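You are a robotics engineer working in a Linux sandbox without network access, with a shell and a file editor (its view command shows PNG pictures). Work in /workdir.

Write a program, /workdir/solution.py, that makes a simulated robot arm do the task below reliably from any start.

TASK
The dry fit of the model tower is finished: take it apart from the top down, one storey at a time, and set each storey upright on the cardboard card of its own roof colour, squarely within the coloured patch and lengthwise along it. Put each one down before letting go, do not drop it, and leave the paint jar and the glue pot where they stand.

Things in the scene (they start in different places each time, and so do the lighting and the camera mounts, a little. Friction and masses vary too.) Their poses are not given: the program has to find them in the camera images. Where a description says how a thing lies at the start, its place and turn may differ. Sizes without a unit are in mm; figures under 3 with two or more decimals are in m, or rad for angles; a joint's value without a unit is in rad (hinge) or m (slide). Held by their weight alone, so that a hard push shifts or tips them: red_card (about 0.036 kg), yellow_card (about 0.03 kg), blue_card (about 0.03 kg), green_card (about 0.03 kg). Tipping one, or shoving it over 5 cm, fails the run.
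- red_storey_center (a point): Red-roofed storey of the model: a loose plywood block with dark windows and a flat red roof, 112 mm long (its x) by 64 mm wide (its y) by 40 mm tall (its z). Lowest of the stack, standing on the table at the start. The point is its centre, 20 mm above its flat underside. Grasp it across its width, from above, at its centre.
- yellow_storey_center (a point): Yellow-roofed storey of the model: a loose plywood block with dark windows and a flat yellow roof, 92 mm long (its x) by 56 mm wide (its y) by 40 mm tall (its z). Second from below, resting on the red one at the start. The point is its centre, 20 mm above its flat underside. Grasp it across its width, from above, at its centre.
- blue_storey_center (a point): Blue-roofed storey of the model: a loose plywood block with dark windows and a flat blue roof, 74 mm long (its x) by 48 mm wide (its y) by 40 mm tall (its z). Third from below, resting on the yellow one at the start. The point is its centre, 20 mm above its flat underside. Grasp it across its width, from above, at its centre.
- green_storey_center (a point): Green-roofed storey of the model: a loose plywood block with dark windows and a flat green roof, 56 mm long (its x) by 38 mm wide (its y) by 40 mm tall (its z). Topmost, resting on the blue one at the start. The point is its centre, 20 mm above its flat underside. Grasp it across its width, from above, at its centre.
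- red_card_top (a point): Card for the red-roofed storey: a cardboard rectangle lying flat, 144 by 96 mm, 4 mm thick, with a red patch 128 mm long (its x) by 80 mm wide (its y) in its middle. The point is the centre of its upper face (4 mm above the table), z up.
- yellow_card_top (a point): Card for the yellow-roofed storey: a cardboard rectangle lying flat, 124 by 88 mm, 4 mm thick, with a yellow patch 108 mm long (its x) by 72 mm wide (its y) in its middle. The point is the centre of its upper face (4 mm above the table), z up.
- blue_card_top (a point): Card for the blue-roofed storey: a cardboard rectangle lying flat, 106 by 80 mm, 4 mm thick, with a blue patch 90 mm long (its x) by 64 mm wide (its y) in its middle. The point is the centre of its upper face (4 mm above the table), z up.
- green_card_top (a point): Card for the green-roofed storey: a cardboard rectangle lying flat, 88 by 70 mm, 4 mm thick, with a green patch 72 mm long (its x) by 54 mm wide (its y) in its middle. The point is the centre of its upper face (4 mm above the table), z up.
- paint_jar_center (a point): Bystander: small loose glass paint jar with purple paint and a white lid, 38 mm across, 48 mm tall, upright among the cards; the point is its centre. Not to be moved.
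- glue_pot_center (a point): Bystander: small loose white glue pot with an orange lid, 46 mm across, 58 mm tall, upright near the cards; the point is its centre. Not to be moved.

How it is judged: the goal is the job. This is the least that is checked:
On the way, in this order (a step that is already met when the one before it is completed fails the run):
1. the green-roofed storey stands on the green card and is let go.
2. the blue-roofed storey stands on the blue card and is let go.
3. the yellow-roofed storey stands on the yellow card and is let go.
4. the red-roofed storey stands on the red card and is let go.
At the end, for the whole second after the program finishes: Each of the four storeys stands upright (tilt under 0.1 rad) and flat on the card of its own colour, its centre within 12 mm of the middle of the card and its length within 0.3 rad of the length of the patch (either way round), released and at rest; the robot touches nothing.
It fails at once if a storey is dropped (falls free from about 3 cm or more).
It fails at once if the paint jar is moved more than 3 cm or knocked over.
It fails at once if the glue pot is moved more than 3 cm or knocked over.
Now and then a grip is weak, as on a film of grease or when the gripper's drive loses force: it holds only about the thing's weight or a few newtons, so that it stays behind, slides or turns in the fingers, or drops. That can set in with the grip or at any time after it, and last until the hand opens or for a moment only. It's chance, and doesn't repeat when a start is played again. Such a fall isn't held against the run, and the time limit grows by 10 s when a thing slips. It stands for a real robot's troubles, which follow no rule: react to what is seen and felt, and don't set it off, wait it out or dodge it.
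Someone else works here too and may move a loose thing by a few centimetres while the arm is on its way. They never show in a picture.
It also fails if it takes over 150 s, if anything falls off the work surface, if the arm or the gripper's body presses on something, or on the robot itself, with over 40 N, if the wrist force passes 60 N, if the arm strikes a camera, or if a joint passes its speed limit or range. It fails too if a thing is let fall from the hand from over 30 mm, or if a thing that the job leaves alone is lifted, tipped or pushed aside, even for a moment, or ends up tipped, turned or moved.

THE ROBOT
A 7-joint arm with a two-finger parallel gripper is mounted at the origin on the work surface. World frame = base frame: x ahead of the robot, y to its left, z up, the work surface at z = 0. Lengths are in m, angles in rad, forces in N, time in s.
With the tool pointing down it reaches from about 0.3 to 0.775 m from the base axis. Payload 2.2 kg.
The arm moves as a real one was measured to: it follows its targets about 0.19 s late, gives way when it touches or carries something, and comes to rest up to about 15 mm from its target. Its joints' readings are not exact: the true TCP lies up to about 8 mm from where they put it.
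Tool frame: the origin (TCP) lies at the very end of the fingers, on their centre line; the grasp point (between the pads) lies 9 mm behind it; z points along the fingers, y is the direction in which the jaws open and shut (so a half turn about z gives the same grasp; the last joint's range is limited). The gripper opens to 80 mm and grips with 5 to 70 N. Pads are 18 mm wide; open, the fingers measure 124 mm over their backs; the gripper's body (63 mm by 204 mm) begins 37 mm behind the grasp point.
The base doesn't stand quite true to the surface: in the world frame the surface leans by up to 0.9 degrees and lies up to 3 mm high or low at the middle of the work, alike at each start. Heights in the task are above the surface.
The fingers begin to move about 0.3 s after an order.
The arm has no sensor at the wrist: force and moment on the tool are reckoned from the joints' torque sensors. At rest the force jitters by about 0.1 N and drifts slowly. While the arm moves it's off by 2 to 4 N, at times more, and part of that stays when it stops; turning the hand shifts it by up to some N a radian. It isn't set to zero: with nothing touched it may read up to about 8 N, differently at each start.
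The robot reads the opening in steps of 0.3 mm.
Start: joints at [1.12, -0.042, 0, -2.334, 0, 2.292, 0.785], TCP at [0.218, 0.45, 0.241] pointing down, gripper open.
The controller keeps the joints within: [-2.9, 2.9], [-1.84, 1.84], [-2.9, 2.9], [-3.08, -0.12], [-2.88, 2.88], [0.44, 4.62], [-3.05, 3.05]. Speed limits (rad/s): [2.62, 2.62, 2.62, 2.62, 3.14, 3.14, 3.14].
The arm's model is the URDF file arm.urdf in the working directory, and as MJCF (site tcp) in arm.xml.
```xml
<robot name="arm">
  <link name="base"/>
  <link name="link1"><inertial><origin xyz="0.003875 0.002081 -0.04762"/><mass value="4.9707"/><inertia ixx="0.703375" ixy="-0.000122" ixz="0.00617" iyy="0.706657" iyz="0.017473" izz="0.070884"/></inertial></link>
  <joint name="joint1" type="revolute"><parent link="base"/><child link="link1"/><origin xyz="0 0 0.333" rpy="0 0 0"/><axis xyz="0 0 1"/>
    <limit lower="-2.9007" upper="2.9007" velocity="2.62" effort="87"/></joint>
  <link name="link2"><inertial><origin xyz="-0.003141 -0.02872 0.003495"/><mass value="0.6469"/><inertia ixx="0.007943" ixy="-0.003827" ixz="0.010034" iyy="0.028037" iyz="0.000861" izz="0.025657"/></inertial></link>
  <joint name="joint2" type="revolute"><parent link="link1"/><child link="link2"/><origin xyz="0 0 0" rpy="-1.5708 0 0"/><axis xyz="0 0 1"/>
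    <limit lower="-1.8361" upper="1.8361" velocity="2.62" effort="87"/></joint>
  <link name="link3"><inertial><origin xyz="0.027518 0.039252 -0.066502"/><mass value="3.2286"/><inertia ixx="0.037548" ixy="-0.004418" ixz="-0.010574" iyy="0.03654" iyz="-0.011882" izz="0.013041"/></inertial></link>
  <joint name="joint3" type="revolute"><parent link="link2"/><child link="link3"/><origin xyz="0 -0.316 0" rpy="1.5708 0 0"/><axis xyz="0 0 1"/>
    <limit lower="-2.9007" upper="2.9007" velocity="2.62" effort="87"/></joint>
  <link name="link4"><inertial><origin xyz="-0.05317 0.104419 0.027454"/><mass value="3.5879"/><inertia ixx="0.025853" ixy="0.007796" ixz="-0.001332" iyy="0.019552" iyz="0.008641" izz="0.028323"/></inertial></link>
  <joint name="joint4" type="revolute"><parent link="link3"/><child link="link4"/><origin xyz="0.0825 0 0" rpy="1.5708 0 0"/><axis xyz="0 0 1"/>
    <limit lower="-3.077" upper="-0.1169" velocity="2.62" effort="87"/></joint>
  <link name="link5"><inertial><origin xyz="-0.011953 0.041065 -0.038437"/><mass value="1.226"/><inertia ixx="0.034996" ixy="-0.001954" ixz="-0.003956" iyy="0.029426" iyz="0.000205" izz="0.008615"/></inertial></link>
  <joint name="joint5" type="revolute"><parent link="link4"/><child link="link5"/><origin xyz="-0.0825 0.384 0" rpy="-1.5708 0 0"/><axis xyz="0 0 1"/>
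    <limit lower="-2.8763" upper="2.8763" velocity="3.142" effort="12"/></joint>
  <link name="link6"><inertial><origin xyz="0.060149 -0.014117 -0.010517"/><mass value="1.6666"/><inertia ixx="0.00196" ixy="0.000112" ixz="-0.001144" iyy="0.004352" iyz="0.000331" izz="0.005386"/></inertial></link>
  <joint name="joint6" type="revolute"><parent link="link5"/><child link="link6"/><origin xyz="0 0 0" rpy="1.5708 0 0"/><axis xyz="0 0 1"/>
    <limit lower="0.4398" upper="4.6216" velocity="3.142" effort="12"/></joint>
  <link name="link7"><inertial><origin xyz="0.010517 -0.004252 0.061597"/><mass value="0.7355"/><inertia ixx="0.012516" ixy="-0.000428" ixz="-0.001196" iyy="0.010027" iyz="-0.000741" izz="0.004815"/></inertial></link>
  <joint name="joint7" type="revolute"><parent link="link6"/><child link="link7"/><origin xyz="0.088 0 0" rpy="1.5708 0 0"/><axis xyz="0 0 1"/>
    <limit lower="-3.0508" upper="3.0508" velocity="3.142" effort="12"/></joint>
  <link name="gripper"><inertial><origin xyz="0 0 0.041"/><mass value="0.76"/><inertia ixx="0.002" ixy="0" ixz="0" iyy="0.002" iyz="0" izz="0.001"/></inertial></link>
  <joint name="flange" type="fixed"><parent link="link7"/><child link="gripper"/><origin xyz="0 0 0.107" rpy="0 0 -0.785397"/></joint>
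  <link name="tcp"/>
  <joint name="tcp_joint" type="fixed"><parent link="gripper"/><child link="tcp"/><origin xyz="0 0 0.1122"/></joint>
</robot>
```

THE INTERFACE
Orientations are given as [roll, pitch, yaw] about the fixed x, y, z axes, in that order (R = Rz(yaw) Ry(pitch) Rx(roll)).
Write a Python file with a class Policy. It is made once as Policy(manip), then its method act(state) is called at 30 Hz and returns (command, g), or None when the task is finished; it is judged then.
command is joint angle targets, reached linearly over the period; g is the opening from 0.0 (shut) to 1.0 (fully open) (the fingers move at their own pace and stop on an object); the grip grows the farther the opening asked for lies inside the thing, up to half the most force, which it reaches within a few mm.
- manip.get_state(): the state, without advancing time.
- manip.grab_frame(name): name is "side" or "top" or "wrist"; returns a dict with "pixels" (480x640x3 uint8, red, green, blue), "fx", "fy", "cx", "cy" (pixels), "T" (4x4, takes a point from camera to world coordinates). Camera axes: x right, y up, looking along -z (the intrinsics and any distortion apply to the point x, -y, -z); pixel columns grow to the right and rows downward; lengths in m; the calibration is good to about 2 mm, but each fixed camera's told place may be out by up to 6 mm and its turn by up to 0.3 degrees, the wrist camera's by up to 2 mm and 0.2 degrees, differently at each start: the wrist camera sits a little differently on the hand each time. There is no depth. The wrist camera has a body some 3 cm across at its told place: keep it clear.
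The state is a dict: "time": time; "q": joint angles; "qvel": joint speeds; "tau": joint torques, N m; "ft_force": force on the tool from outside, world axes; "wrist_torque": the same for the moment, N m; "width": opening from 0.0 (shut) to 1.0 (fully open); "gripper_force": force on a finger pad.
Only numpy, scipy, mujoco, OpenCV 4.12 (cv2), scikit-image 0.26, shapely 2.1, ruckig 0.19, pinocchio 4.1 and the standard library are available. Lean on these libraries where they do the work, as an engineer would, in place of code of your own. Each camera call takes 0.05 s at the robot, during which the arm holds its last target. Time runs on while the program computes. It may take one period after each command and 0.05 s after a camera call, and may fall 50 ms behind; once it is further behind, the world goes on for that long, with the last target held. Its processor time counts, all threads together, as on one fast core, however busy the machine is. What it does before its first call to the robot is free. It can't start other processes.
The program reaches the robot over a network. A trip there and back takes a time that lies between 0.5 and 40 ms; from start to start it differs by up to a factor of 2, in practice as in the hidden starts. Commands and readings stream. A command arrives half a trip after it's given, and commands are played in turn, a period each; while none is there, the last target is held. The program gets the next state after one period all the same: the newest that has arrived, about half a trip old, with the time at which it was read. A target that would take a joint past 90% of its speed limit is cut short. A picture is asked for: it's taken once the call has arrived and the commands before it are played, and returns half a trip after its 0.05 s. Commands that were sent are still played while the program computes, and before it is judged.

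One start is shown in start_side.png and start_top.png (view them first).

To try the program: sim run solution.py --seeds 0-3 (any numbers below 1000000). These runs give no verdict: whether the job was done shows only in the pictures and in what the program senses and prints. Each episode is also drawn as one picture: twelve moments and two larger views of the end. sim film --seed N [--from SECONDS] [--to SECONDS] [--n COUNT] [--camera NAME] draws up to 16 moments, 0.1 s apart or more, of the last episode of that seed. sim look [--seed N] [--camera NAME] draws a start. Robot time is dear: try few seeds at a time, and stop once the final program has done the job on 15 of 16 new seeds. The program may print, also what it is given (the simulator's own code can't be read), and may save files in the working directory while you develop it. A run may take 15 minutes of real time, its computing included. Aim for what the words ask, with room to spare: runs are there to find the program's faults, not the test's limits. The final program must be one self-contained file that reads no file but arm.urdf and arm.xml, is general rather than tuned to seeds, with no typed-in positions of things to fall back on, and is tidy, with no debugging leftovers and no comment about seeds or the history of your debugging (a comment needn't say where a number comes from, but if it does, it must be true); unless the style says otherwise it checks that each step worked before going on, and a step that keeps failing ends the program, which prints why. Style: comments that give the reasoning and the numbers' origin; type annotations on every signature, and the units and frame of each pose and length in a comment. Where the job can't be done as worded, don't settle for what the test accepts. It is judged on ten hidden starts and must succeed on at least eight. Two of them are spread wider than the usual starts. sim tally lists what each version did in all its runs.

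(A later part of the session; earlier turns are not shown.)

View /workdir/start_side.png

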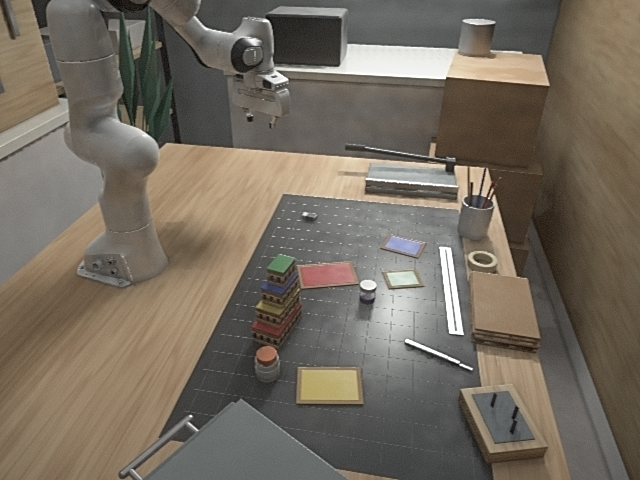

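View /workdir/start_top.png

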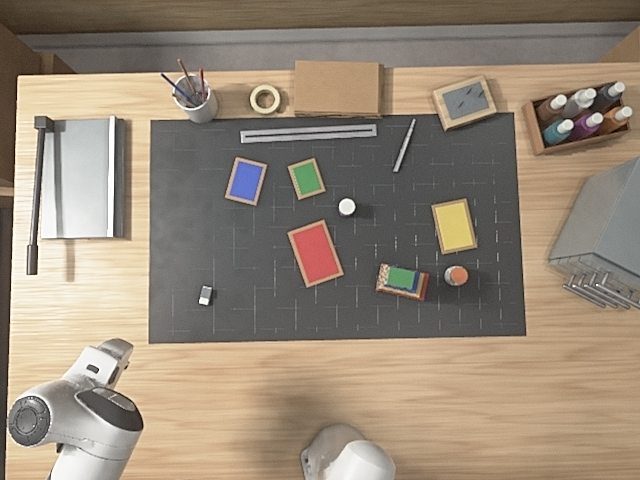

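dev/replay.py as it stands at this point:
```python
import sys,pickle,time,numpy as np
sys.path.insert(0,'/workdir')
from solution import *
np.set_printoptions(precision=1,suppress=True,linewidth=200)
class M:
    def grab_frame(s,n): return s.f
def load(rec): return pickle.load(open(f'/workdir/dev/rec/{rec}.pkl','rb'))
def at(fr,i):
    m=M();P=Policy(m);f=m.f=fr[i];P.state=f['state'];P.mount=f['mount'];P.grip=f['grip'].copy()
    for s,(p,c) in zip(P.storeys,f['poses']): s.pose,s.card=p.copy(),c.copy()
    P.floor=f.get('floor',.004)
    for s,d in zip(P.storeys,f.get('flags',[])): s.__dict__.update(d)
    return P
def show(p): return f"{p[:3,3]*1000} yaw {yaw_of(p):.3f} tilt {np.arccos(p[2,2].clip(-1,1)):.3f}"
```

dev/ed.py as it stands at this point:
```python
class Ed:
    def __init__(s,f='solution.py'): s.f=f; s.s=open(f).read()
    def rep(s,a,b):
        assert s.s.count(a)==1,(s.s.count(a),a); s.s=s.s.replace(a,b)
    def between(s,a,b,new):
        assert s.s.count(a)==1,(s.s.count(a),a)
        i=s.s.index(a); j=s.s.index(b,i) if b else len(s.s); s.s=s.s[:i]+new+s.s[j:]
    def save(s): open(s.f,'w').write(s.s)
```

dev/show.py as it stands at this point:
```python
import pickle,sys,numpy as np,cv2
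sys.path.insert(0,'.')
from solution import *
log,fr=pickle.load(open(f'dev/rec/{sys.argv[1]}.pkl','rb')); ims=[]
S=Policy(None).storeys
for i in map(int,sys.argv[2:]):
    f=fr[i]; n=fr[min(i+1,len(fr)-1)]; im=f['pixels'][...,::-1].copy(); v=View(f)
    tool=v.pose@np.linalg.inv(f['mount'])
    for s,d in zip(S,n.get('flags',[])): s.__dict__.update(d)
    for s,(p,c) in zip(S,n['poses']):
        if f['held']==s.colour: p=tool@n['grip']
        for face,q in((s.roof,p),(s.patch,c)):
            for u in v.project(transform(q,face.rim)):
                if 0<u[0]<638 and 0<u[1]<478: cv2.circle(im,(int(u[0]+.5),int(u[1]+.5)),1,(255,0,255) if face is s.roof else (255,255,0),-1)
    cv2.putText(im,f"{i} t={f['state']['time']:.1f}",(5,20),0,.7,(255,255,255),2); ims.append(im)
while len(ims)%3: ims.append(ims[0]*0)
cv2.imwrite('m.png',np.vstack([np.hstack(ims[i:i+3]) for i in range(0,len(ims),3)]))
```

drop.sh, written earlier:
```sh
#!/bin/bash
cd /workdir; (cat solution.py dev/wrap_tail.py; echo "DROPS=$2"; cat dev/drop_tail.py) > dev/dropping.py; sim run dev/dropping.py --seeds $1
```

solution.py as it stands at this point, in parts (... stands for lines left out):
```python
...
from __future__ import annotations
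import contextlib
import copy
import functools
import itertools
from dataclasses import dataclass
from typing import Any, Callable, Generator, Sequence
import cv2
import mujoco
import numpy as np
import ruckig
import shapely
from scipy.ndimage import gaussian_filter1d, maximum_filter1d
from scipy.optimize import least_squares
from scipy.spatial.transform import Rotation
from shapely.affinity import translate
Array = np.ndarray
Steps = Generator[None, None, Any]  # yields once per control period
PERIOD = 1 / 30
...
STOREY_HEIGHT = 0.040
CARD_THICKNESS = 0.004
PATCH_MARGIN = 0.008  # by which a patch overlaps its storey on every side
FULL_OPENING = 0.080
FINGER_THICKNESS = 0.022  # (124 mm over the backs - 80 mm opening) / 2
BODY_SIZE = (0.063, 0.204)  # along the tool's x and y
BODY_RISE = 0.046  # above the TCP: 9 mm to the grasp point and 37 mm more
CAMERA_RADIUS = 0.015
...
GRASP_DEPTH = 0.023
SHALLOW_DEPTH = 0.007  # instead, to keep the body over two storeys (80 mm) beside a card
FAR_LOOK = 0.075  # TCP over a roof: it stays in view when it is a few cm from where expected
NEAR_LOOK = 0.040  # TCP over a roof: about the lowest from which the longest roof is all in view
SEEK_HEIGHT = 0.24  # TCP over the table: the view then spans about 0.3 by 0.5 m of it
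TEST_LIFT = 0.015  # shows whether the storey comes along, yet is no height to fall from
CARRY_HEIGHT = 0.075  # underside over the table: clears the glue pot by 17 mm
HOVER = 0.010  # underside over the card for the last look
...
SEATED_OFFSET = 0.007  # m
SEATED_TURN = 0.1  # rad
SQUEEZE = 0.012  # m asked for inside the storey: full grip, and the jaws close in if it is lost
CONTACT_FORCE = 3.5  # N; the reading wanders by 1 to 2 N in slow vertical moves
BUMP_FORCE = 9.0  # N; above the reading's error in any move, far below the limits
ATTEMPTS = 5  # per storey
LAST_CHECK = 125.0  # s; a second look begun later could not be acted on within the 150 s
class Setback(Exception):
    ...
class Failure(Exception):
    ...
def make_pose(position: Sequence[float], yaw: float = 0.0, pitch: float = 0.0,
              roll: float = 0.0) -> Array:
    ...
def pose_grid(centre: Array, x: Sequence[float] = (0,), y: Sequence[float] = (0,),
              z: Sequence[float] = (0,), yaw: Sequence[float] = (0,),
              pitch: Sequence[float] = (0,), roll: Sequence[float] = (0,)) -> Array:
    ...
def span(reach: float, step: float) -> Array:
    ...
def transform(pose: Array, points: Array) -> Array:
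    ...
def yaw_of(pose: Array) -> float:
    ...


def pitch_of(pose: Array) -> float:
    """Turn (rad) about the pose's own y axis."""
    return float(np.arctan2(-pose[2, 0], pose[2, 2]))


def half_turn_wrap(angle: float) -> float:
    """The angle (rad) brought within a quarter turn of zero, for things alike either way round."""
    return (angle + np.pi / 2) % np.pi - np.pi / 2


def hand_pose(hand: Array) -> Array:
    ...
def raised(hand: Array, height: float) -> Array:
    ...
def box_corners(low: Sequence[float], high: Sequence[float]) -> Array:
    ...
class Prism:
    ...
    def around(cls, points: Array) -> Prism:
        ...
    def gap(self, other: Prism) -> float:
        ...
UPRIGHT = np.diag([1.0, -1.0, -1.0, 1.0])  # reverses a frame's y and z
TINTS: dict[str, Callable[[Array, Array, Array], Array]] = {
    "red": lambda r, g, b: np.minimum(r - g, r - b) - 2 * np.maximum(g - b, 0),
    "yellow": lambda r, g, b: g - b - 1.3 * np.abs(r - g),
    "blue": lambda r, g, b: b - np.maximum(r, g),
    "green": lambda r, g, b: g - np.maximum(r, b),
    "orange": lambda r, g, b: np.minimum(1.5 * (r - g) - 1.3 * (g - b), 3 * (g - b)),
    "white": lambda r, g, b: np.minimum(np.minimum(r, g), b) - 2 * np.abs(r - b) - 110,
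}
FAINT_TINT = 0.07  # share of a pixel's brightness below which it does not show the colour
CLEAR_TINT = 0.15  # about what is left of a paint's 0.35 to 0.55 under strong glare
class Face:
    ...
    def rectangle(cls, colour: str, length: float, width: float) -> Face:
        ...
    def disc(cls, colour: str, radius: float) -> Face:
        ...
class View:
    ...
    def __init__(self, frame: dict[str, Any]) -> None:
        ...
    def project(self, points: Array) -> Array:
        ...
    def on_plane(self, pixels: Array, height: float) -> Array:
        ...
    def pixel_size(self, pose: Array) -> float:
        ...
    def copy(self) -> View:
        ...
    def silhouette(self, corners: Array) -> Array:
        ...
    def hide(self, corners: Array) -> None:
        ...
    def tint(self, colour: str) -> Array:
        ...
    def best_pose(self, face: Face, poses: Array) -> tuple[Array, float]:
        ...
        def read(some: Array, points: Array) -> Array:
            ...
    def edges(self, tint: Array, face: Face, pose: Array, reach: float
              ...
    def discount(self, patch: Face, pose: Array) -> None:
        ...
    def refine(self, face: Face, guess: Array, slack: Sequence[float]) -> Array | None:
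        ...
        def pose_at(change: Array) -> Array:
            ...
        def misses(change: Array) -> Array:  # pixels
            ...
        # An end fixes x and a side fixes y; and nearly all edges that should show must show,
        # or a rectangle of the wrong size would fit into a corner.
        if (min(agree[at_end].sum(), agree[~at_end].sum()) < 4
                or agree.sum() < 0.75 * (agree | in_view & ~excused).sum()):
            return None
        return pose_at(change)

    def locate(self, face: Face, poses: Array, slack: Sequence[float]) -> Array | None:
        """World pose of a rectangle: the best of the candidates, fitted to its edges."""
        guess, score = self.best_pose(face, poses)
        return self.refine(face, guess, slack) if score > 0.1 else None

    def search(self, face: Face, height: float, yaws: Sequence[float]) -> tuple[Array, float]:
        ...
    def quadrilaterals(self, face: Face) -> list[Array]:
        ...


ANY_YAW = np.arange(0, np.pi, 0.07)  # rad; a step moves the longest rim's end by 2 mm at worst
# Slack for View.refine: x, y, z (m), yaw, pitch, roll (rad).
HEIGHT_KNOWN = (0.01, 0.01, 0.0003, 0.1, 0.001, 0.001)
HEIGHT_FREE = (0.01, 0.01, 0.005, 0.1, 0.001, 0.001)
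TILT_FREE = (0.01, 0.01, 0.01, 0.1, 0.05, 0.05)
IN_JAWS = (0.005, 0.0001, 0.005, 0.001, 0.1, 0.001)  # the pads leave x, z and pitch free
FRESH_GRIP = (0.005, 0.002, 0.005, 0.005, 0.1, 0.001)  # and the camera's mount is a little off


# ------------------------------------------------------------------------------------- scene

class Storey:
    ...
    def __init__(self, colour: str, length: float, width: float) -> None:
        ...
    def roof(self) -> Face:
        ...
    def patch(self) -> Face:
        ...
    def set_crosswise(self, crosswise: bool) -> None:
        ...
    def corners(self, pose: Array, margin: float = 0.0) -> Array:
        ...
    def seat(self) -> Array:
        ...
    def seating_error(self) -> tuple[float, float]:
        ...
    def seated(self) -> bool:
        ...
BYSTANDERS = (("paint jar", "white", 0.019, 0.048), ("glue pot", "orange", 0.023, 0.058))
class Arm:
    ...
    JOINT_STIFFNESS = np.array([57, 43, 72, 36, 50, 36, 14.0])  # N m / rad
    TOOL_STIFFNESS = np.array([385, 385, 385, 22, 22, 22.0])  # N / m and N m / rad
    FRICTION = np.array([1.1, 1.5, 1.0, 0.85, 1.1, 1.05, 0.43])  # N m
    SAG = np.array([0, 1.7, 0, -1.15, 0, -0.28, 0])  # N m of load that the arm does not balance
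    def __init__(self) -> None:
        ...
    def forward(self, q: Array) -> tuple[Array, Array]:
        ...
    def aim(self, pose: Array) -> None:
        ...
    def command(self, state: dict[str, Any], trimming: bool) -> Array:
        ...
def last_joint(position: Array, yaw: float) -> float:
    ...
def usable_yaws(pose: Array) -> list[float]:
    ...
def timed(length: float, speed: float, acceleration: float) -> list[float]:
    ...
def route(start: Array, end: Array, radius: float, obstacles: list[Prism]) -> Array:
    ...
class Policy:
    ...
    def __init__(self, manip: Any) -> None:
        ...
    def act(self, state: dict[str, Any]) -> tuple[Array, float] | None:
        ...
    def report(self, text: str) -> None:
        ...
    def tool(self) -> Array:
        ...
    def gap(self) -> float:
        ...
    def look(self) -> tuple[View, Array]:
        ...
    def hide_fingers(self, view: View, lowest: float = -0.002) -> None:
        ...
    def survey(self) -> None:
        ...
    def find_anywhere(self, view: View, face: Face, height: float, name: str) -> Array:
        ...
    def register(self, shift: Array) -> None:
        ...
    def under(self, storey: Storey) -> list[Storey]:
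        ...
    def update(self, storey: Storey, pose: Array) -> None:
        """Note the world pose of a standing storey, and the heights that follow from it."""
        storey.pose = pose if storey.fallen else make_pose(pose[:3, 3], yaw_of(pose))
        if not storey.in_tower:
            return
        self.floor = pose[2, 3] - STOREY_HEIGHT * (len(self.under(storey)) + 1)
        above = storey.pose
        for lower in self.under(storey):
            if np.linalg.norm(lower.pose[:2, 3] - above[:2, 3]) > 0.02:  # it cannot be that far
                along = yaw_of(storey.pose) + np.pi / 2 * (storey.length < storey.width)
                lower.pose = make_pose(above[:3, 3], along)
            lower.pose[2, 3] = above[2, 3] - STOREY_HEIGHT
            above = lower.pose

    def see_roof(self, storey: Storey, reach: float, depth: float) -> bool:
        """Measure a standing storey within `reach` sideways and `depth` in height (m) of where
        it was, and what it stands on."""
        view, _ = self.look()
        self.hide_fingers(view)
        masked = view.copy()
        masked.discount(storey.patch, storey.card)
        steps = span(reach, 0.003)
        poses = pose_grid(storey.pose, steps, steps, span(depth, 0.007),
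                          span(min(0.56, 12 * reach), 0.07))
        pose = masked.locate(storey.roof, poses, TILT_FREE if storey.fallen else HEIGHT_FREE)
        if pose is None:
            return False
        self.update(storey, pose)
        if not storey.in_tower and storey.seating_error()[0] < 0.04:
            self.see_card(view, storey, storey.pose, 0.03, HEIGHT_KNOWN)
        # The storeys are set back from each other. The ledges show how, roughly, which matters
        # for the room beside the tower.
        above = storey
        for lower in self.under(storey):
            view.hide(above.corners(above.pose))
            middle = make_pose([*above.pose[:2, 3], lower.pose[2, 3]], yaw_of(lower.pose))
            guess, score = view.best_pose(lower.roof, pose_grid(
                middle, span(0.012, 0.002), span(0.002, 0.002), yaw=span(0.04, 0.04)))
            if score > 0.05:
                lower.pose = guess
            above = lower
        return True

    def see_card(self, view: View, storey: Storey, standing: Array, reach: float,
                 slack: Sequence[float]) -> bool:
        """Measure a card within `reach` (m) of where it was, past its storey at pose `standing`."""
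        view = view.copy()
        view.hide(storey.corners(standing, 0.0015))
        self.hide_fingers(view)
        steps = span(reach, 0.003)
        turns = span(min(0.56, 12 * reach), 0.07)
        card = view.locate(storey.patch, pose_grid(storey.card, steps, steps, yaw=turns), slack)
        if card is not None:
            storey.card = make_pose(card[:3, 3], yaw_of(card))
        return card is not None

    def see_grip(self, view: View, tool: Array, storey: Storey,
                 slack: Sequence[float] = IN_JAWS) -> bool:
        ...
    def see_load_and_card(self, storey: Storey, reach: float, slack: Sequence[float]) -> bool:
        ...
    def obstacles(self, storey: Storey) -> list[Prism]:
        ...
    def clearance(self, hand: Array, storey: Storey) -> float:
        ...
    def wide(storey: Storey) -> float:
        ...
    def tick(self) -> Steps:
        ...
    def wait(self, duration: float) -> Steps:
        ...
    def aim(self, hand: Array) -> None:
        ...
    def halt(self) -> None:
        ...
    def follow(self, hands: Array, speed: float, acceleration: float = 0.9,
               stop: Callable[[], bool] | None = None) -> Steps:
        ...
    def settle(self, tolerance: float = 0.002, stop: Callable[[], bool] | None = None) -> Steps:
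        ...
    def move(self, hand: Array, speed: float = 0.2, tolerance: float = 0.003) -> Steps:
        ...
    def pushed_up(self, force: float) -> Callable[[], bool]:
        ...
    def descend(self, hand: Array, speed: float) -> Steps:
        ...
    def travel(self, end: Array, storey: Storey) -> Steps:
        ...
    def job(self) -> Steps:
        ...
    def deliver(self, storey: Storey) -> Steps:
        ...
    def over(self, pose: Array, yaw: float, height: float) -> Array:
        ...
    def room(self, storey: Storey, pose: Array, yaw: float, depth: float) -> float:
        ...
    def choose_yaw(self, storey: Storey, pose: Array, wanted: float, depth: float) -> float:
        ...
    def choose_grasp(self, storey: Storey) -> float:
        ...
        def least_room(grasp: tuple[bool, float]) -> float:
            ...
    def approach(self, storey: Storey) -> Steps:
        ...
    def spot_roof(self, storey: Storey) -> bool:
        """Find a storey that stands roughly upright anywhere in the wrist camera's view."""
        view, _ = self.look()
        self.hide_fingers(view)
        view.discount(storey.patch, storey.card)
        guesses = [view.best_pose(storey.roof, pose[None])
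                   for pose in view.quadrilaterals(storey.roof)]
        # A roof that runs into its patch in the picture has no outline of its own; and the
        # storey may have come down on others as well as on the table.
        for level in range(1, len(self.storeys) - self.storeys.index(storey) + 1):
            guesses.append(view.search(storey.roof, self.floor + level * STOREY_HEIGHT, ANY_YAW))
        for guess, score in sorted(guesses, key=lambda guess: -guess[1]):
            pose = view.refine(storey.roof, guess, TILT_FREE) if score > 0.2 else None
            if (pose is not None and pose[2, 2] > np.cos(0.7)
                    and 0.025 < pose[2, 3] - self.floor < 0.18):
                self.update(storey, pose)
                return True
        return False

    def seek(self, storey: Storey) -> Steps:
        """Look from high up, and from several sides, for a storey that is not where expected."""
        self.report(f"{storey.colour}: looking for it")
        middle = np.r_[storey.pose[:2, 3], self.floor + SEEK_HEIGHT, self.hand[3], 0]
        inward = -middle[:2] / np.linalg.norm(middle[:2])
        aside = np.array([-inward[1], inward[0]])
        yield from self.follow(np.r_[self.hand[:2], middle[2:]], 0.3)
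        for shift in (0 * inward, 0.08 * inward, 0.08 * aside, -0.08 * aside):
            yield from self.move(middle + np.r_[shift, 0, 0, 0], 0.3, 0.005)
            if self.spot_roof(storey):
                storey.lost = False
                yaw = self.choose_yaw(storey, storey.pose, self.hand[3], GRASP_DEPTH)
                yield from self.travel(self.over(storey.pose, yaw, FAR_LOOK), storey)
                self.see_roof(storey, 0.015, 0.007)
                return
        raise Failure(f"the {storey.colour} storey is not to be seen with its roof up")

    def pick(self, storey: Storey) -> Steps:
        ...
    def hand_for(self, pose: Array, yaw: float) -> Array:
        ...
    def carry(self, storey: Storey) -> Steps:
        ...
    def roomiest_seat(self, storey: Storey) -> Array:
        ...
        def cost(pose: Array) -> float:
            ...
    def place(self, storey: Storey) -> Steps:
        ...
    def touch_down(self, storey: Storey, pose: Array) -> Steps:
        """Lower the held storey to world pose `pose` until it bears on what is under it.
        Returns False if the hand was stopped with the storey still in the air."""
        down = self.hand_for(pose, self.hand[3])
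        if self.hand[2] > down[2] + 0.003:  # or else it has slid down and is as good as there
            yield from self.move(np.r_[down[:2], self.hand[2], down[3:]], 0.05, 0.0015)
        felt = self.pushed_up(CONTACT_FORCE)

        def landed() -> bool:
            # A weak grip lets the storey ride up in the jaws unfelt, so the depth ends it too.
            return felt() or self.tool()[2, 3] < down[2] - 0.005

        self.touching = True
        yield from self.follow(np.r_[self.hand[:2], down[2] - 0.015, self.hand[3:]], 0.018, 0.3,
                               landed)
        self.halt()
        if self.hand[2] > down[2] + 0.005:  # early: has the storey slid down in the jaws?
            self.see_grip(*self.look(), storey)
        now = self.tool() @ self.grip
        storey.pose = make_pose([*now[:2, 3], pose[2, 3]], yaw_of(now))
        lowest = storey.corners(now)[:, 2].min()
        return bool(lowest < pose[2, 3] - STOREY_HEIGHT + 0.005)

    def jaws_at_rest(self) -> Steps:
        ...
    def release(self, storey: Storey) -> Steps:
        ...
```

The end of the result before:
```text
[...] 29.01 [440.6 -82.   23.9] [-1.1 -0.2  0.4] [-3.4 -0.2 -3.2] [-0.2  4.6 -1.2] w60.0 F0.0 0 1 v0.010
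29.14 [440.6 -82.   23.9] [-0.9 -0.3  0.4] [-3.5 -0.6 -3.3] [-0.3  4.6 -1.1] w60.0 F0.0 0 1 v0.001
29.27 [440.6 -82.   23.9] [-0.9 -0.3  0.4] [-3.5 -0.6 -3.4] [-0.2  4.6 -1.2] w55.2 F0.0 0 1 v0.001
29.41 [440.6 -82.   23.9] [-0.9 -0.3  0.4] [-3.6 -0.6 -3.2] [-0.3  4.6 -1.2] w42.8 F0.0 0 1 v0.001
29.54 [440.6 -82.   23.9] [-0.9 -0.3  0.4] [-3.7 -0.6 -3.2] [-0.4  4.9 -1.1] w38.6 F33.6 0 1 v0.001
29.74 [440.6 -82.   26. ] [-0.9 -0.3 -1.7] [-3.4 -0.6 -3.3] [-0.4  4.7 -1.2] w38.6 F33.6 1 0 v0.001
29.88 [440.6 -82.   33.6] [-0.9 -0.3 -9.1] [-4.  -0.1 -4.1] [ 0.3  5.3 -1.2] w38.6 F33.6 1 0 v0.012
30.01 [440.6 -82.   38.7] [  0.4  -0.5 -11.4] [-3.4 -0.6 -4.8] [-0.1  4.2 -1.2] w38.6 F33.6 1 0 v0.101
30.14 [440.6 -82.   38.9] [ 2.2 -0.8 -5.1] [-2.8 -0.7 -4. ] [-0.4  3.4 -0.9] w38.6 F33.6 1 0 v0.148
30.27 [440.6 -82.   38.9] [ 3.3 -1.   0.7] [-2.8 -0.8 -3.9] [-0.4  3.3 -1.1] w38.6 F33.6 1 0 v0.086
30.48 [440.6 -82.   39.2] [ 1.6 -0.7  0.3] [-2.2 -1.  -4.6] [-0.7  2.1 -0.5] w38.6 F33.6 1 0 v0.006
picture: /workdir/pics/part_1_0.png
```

```bash
cd /workdir; cat > dev/grips.py <<'EOF'
import sys,glob; sys.path.insert(0,'/workdir/dev')
from replay import *
np.set_printoptions(precision=3)
recs=[f[-11:-4] for f in sorted(glob.glob('dev/rec/*.pkl'))][4:]
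data={r:load(r)[1] for r in recs}
for name,fresh,later in [('now',(0.005,0.002,0.005,0.005,0.1,0.001),(0.005,0.0001,0.005,0.001,0.1,0.001)),
   ('loose',(0.005,0.002,0.005,0.02,0.03,0.02),(0.005,0.0005,0.005,0.01,0.05,0.01)),
   ('mid',(0.005,0.001,0.005,0.005,0.02,0.01),(0.005,0.0003,0.005,0.004,0.03,0.005))]:
    D=[]
    for r,fr in data.items():
        g=None
        for i,f in enumerate(fr):
            if not f['held']: g=None;continue
            P=at(fr,i);s=[x for x in P.storeys if x.colour==f['held']][0];s.card=fr[min(i+1,len(fr)-1)]['poses'][P.storeys.index(s)][1]
            if g is not None:P.grip=g
            ok=P.see_grip(*P.look(),s,fresh if g is None else later)
            e=Rotation.from_matrix(P.grip[:3,:3]).as_euler('xyz')
            if g is None: e0=e;p0=P.grip[:3,3]
            elif r!='2192701' and abs(P.grip[2,3]-p0[2])<.005: D.append(np.r_[(P.grip[:3,3]-p0)*1000,e-e0,e0])
            g=P.grip
            if r=='2192701' and i<27 or not ok: print(name,r,i,ok,g[:3,3]*1000,e)
    print(name,np.std(D,0),np.abs(D).max(0))
EOF
python dev/grips.py
```

```text
now 2192701 5 True [ 1.602 -0.563 22.647] [-0.     0.036 -0.004]
now 2192701 6 True [ 1.501 -0.648 22.605] [-0.     0.047 -0.004]
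now 2192701 22 True [ 2.057  0.58  21.774] [-0.    -0.057 -0.043]
now 2192701 23 True [ 2.177  0.574 21.505] [-0.    -0.072 -0.043]
now 2192701 24 True [ 0.532  0.546 24.03 ] [-0.     0.123 -0.043]
now 2192701 25 True [ 0.631  0.492 23.991] [-0.     0.128 -0.043]
now 2192701 26 True [ 0.605  0.457 24.237] [-0.     0.155 -0.043]
now [0.202 0.1   0.393 0.    0.015 0.001 0.    0.031 0.005] [0.518 0.325 2.073 0.    0.063 0.005 0.    0.093 0.01 ]
loose 2192701 5 True [ 1.716 -0.663 21.976] [-0.014  0.008  0.005]
loose 2192701 6 True [ 1.46  -0.727 22.107] [-0.014  0.03   0.002]
loose 2192701 22 True [ 0.988  0.217 21.252] [-0.075 -0.008 -0.009]
loose 2192701 23 True [ 0.993  0.202 21.024] [-0.076 -0.015 -0.008]
loose 2192701 24 True [ 0.241  0.108 21.419] [-0.076  0.037 -0.009]
loose 2192701 25 True [ 0.46   0.127 21.592] [-0.075  0.041 -0.008]
loose 2192701 26 True [ 0.501  0.144 21.626] [-0.075  0.048 -0.006]
loose [0.182 0.153 0.424 0.008 0.014 0.002 0.019 0.022 0.003] [0.451 0.582 2.065 0.028 0.058 0.008 0.058 0.071 0.009]
mid 2192701 5 True [ 1.64  -0.597 21.915] [-0.015  0.008 -0.   ]
mid 2192701 6 True [ 1.456 -0.671 21.978] [-0.015  0.024 -0.001]
mid 2192701 22 True [ 0.926  0.177 21.238] [-0.079 -0.004 -0.006]
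mid 2192701 23 True [ 0.902  0.186 21.113] [-0.079 -0.006 -0.006]
mid 2192701 24 True [ 0.287  0.072 21.08 ] [-0.079  0.022 -0.007]
mid 2192701 25 True [ 0.487  0.133 21.237] [-0.079  0.025 -0.007]
mid 2192701 26 True [ 0.549  0.147 21.283] [-0.078  0.032 -0.006]
mid [0.199 0.129 0.324 0.002 0.01  0.003 0.015 0.018 0.002] [0.473 0.501 1.435 0.008 0.035 0.01  0.046 0.059 0.004]
```

```bash
cd /workdir; python - <<'EOF'
import sys; sys.path.insert(0,'dev')
from ed import Ed
e=Ed()
e.between('IN_JAWS = (','\n\n# ----','''# A storey can slide and swing between the pads; in the other ways it keeps the slight skew
# with which it was gripped, as friction locks that in.
FRESH_GRIP = (0.005, 0.001, 0.005, 0.005, 0.02, 0.01)
IN_JAWS = (0.005, 0.0003, 0.005, 0.004, 0.03, 0.005)
''')
e.rep('''    def locate(self''','''    def misfit(self, face: Face, pose: Array) -> float:
        """Mean distance (pixels) from the rim of a face at a world pose to the edges found."""
        pixels, _, _, found = self.edges(self.tint(face.colour), face, pose, 0.002)
        misses = np.linalg.norm(pixels - self.project(transform(pose, face.rim)), axis=1)
        return float(np.minimum(misses[found], 2).sum() / max(found.sum(), 1))

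    def locate(self''')
e.rep('''def half_turn_wrap''','''def tilt_of(pose: Array) -> float:
    """Angle (rad) between the pose's z axis and the vertical."""
    return float(np.arccos(np.clip(pose[2, 2], -1, 1)))


def levelled(pose: Array) -> Array:
    """The pose without its tilt."""
    return make_pose(pose[:3, 3], yaw_of(pose))


def half_turn_wrap''')
e.rep('pose if storey.fallen else make_pose(pose[:3, 3], yaw_of(pose))','pose if storey.fallen else levelled(pose)')
e.rep('storey.card = make_pose(card[:3, 3], yaw_of(card))','storey.card = levelled(card)')
e.rep('''        poses = pose_grid(storey.pose, steps, steps, span(depth, 0.007),
                          span(min(0.56, 12 * reach), 0.07))
        pose = masked.locate(storey.roof, poses, TILT_FREE if storey.fallen else HEIGHT_FREE)
''','''        poses = pose_grid(levelled(storey.pose), steps, steps, span(depth, 0.007),
                          span(min(0.56, 12 * reach), 0.07))
        if storey.fallen:
            pose = self.fit_fallen(masked, storey, [masked.best_pose(storey.roof, poses)])
        else:
            pose = masked.locate(storey.roof, poses, HEIGHT_FREE)
''')
e.rep('''    def see_roof(self''','''    def fit_fallen(self, view: View, storey: Storey, guesses: list[tuple[Array, float]]
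                   ) -> Array | None:
        """World pose of a storey that may lie tilted, from level guesses with their scores and
        from the outlines of its colour."""
        outlines = [view.best_pose(storey.roof, pose[None])
                    for pose in view.quadrilaterals(storey.roof)]
        fits = [view.refine(storey.roof, guess, TILT_FREE)
                for guess, score in guesses + outlines if score > 0.15]
        fits = [pose for pose in fits if pose is not None and tilt_of(pose) < 0.7
                and 0.025 < pose[2, 3] - self.floor < 0.18]
        # From afar a rectangle looks much the same at two tilts; the lesser is the likelier.
        return min(fits, key=lambda pose: view.misfit(storey.roof, pose) + tilt_of(pose),
                   default=None)

    def see_roof(self''')
e.between('        guesses = [view.best_pose(storey.roof, pose[None])\n                   for pose','    def seek(self','''        # It may have come down on other storeys as well as on the table.
        levels = 1 + np.arange(len(self.storeys) - self.storeys.index(storey))
        pose = self.fit_fallen(view, storey, [
            view.search(storey.roof, height, ANY_YAW)
            for height in self.floor + levels * STOREY_HEIGHT])
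        if pose is not None:
            self.update(storey, pose)
        return pose is not None

''')
e.rep('''        lowest = storey.corners(now)[:, 2].min()
        return bool(lowest < pose[2, 3] - STOREY_HEIGHT + 0.005)
''','''        left = storey.corners(now)[:, 2].min() - (pose[2, 3] - STOREY_HEIGHT)
        # With nothing near the hand, what was felt is the storey, if it is anywhere near down.
        return bool(left < (0.005 if self.clearance(self.hand, storey) < 0.008 else 0.012))
''')
e.save()
EOF
dev/drop.sh 0 "dict(green=.06,blue=.15,yellow=.2,red=.1)"; dev/drop.sh 2 "dict(green=.003,blue=.003,yellow=.003,red=.3)"
```

```text
seed 0: ran (124.48 s, 1.43 s of it while the program computed)
  peaks (forces smoothed over 0.04 s; joint_speed as a share of its limit): {'wrist_N': 5.99, 'joint_speed': 0.6}
  printed:
       8.6 s  green: it slipped out of the jaws
       9.1 s  green: looking for it
      13.7 s  green: room is tight, so it is grasped over its length
      27.3 s  green is seated, off by 0.9 mm and 0.005 rad
      35.4 s  blue: it slipped out of the jaws
      36.0 s  blue: looking for it
      52.8 s  blue is seated, off by 2.2 mm and 0.004 rad
      61.7 s  yellow: it slid in the jaws on lifting
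      68.3 s  yellow: it slipped out of the jaws
      68.8 s  yellow: looking for it
      85.4 s  yellow is seated, off by 2.3 mm and 0.003 rad
      94.5 s  red: it slipped out of the jaws
      95.0 s  red: looking for it
     111.9 s  red is seated, off by 2.5 mm and 0.015 rad
     114.6 s  yellow is seated, off by 2.3 mm and 0.003 rad
     118.7 s  blue is seated, off by 1.4 mm and 0.003 rad
     121.9 s  green is seated, off by 0.9 mm and 0.004 rad
     123.1 s  all four storeys stand on their cards
    rec dev/rec/2198245
seed 0 drawn, picture: /workdir/pics/film_13_0.png
1 run
seed 2: ran (14.86 s, 0.06 s of it while the program computed)
  peaks (forces smoothed over 0.04 s; joint_speed as a share of its limit): {'wrist_N': 2.11, 'joint_speed': 0.47}
  printed:
       7.3 s  green: it slipped out of the jaws
       8.0 s  green: looking for it
      13.5 s  stopped: the green storey is not to be seen with its roof up
    rec dev/rec/2198700
seed 2 drawn, picture: /workdir/pics/film_14_2.png
1 run
```

```bash
cd /workdir; cat dev/rec/2198700.txt; grep -E "WEAK|induced|spot|\*\*" dev/rec/2198245.txt; python dev/show.py 2198700 7 8 9 10
```

View /workdir/m.png

```text
   2.1 f3 roof green True [495.7 239.  163. ] 1.667
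   3.0 f4 roof green True [495.3 239.3 162.9] 1.665
   5.6 f5 grip True [ 2.5  0.  22. ] pitch 0.011 yaw -0.004 w 37.6 F 34.8
   6.3 f6 grip True [ 2.4  0.1 22.2] pitch 0.024 yaw -0.007 w 37.6 F 34.8
   6.7 f6 induced drop
   7.1 f6 WEAK True F 2.2 tcp [535. 222. 159.]
   7.3 f6 ** green: it slipped out of the jaws
   7.3 f6 WEAK False F 0.0 tcp [588. 193. 150.]
   8.0 f6 ** green: looking for it
   9.8 f7 spot green False [586.6 194.7  42.9] 2.045 up 1.000
  10.9 f8 spot green False [586.6 194.7  42.9] 2.045 up 1.000
  12.1 f9 spot green False [586.6 194.7  42.9] 2.045 up 1.000
  13.5 f10 spot green False [586.6 194.7  42.9] 2.045 up 1.000
  13.5 f10 ** stopped: the green storey is not to be seen with its roof up
   8.0 f6 induced drop
   8.3 f6 WEAK True F 0.2 tcp [450. -99. 130.]
   8.6 f6 ** green: it slipped out of the jaws
   8.6 f6 WEAK False F 0.0 tcp [450. -60.  98.]
   9.1 f6 ** green: looking for it
  10.8 f7 spot green True [442.8 -84.2  53.6] 2.897 up 1.000
  13.7 f9 ** green: room is tight, so it is grasped over its length
  27.3 f15 ** green is seated, off by 0.9 mm and 0.005 rad
  34.8 f19 induced drop
  35.1 f19 WEAK True F 0.3 tcp [651. -41.  96.]
  35.4 f19 ** blue: it slipped out of the jaws
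  35.4 f19 WEAK False F 0.0 tcp [641.  34.  97.]
  36.0 f19 ** blue: looking for it
  37.9 f20 spot blue True [669.3 -46.1  58.6] 2.420 up 0.998
  52.8 f27 ** blue is seated, off by 2.2 mm and 0.004 rad
  58.7 f30 WEAK True F 8.4 tcp [ 494. -223.   64.]
  60.2 f31 WEAK False F 4.4 tcp [ 495. -224.   75.]
  61.7 f31 ** yellow: it slid in the jaws on lifting
  67.7 f34 induced drop
  68.0 f34 WEAK True F 0.1 tcp [641.  22. 100.]
  68.3 f34 ** yellow: it slipped out of the jaws
  68.3 f34 WEAK False F 0.0 tcp [607.  84.  98.]
  68.8 f34 ** yellow: looking for it
  70.8 f35 spot yellow True [622.1  83.7  53.9] 2.494 up 0.999
  85.4 f42 ** yellow is seated, off by 2.3 mm and 0.003 rad
  93.9 f46 induced drop
  94.2 f46 WEAK True F 0.2 tcp [ 621. -105.  102.]
  94.5 f46 ** red: it slipped out of the jaws
  94.5 f46 WEAK False F 0.0 tcp [648. -55. 104.]
  95.0 f46 ** red: looking for it
  97.0 f47 spot red True [647.2 -60.   52.9] 2.992 up 0.999
 111.9 f54 ** red is seated, off by 2.5 mm and 0.015 rad
 114.6 f56 ** yellow is seated, off by 2.3 mm and 0.003 rad
 118.7 f58 ** blue is seated, off by 1.4 mm and 0.003 rad
 121.9 f60 ** green is seated, off by 0.9 mm and 0.004 rad
 123.1 f60 ** all four storeys stand on their cards
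```

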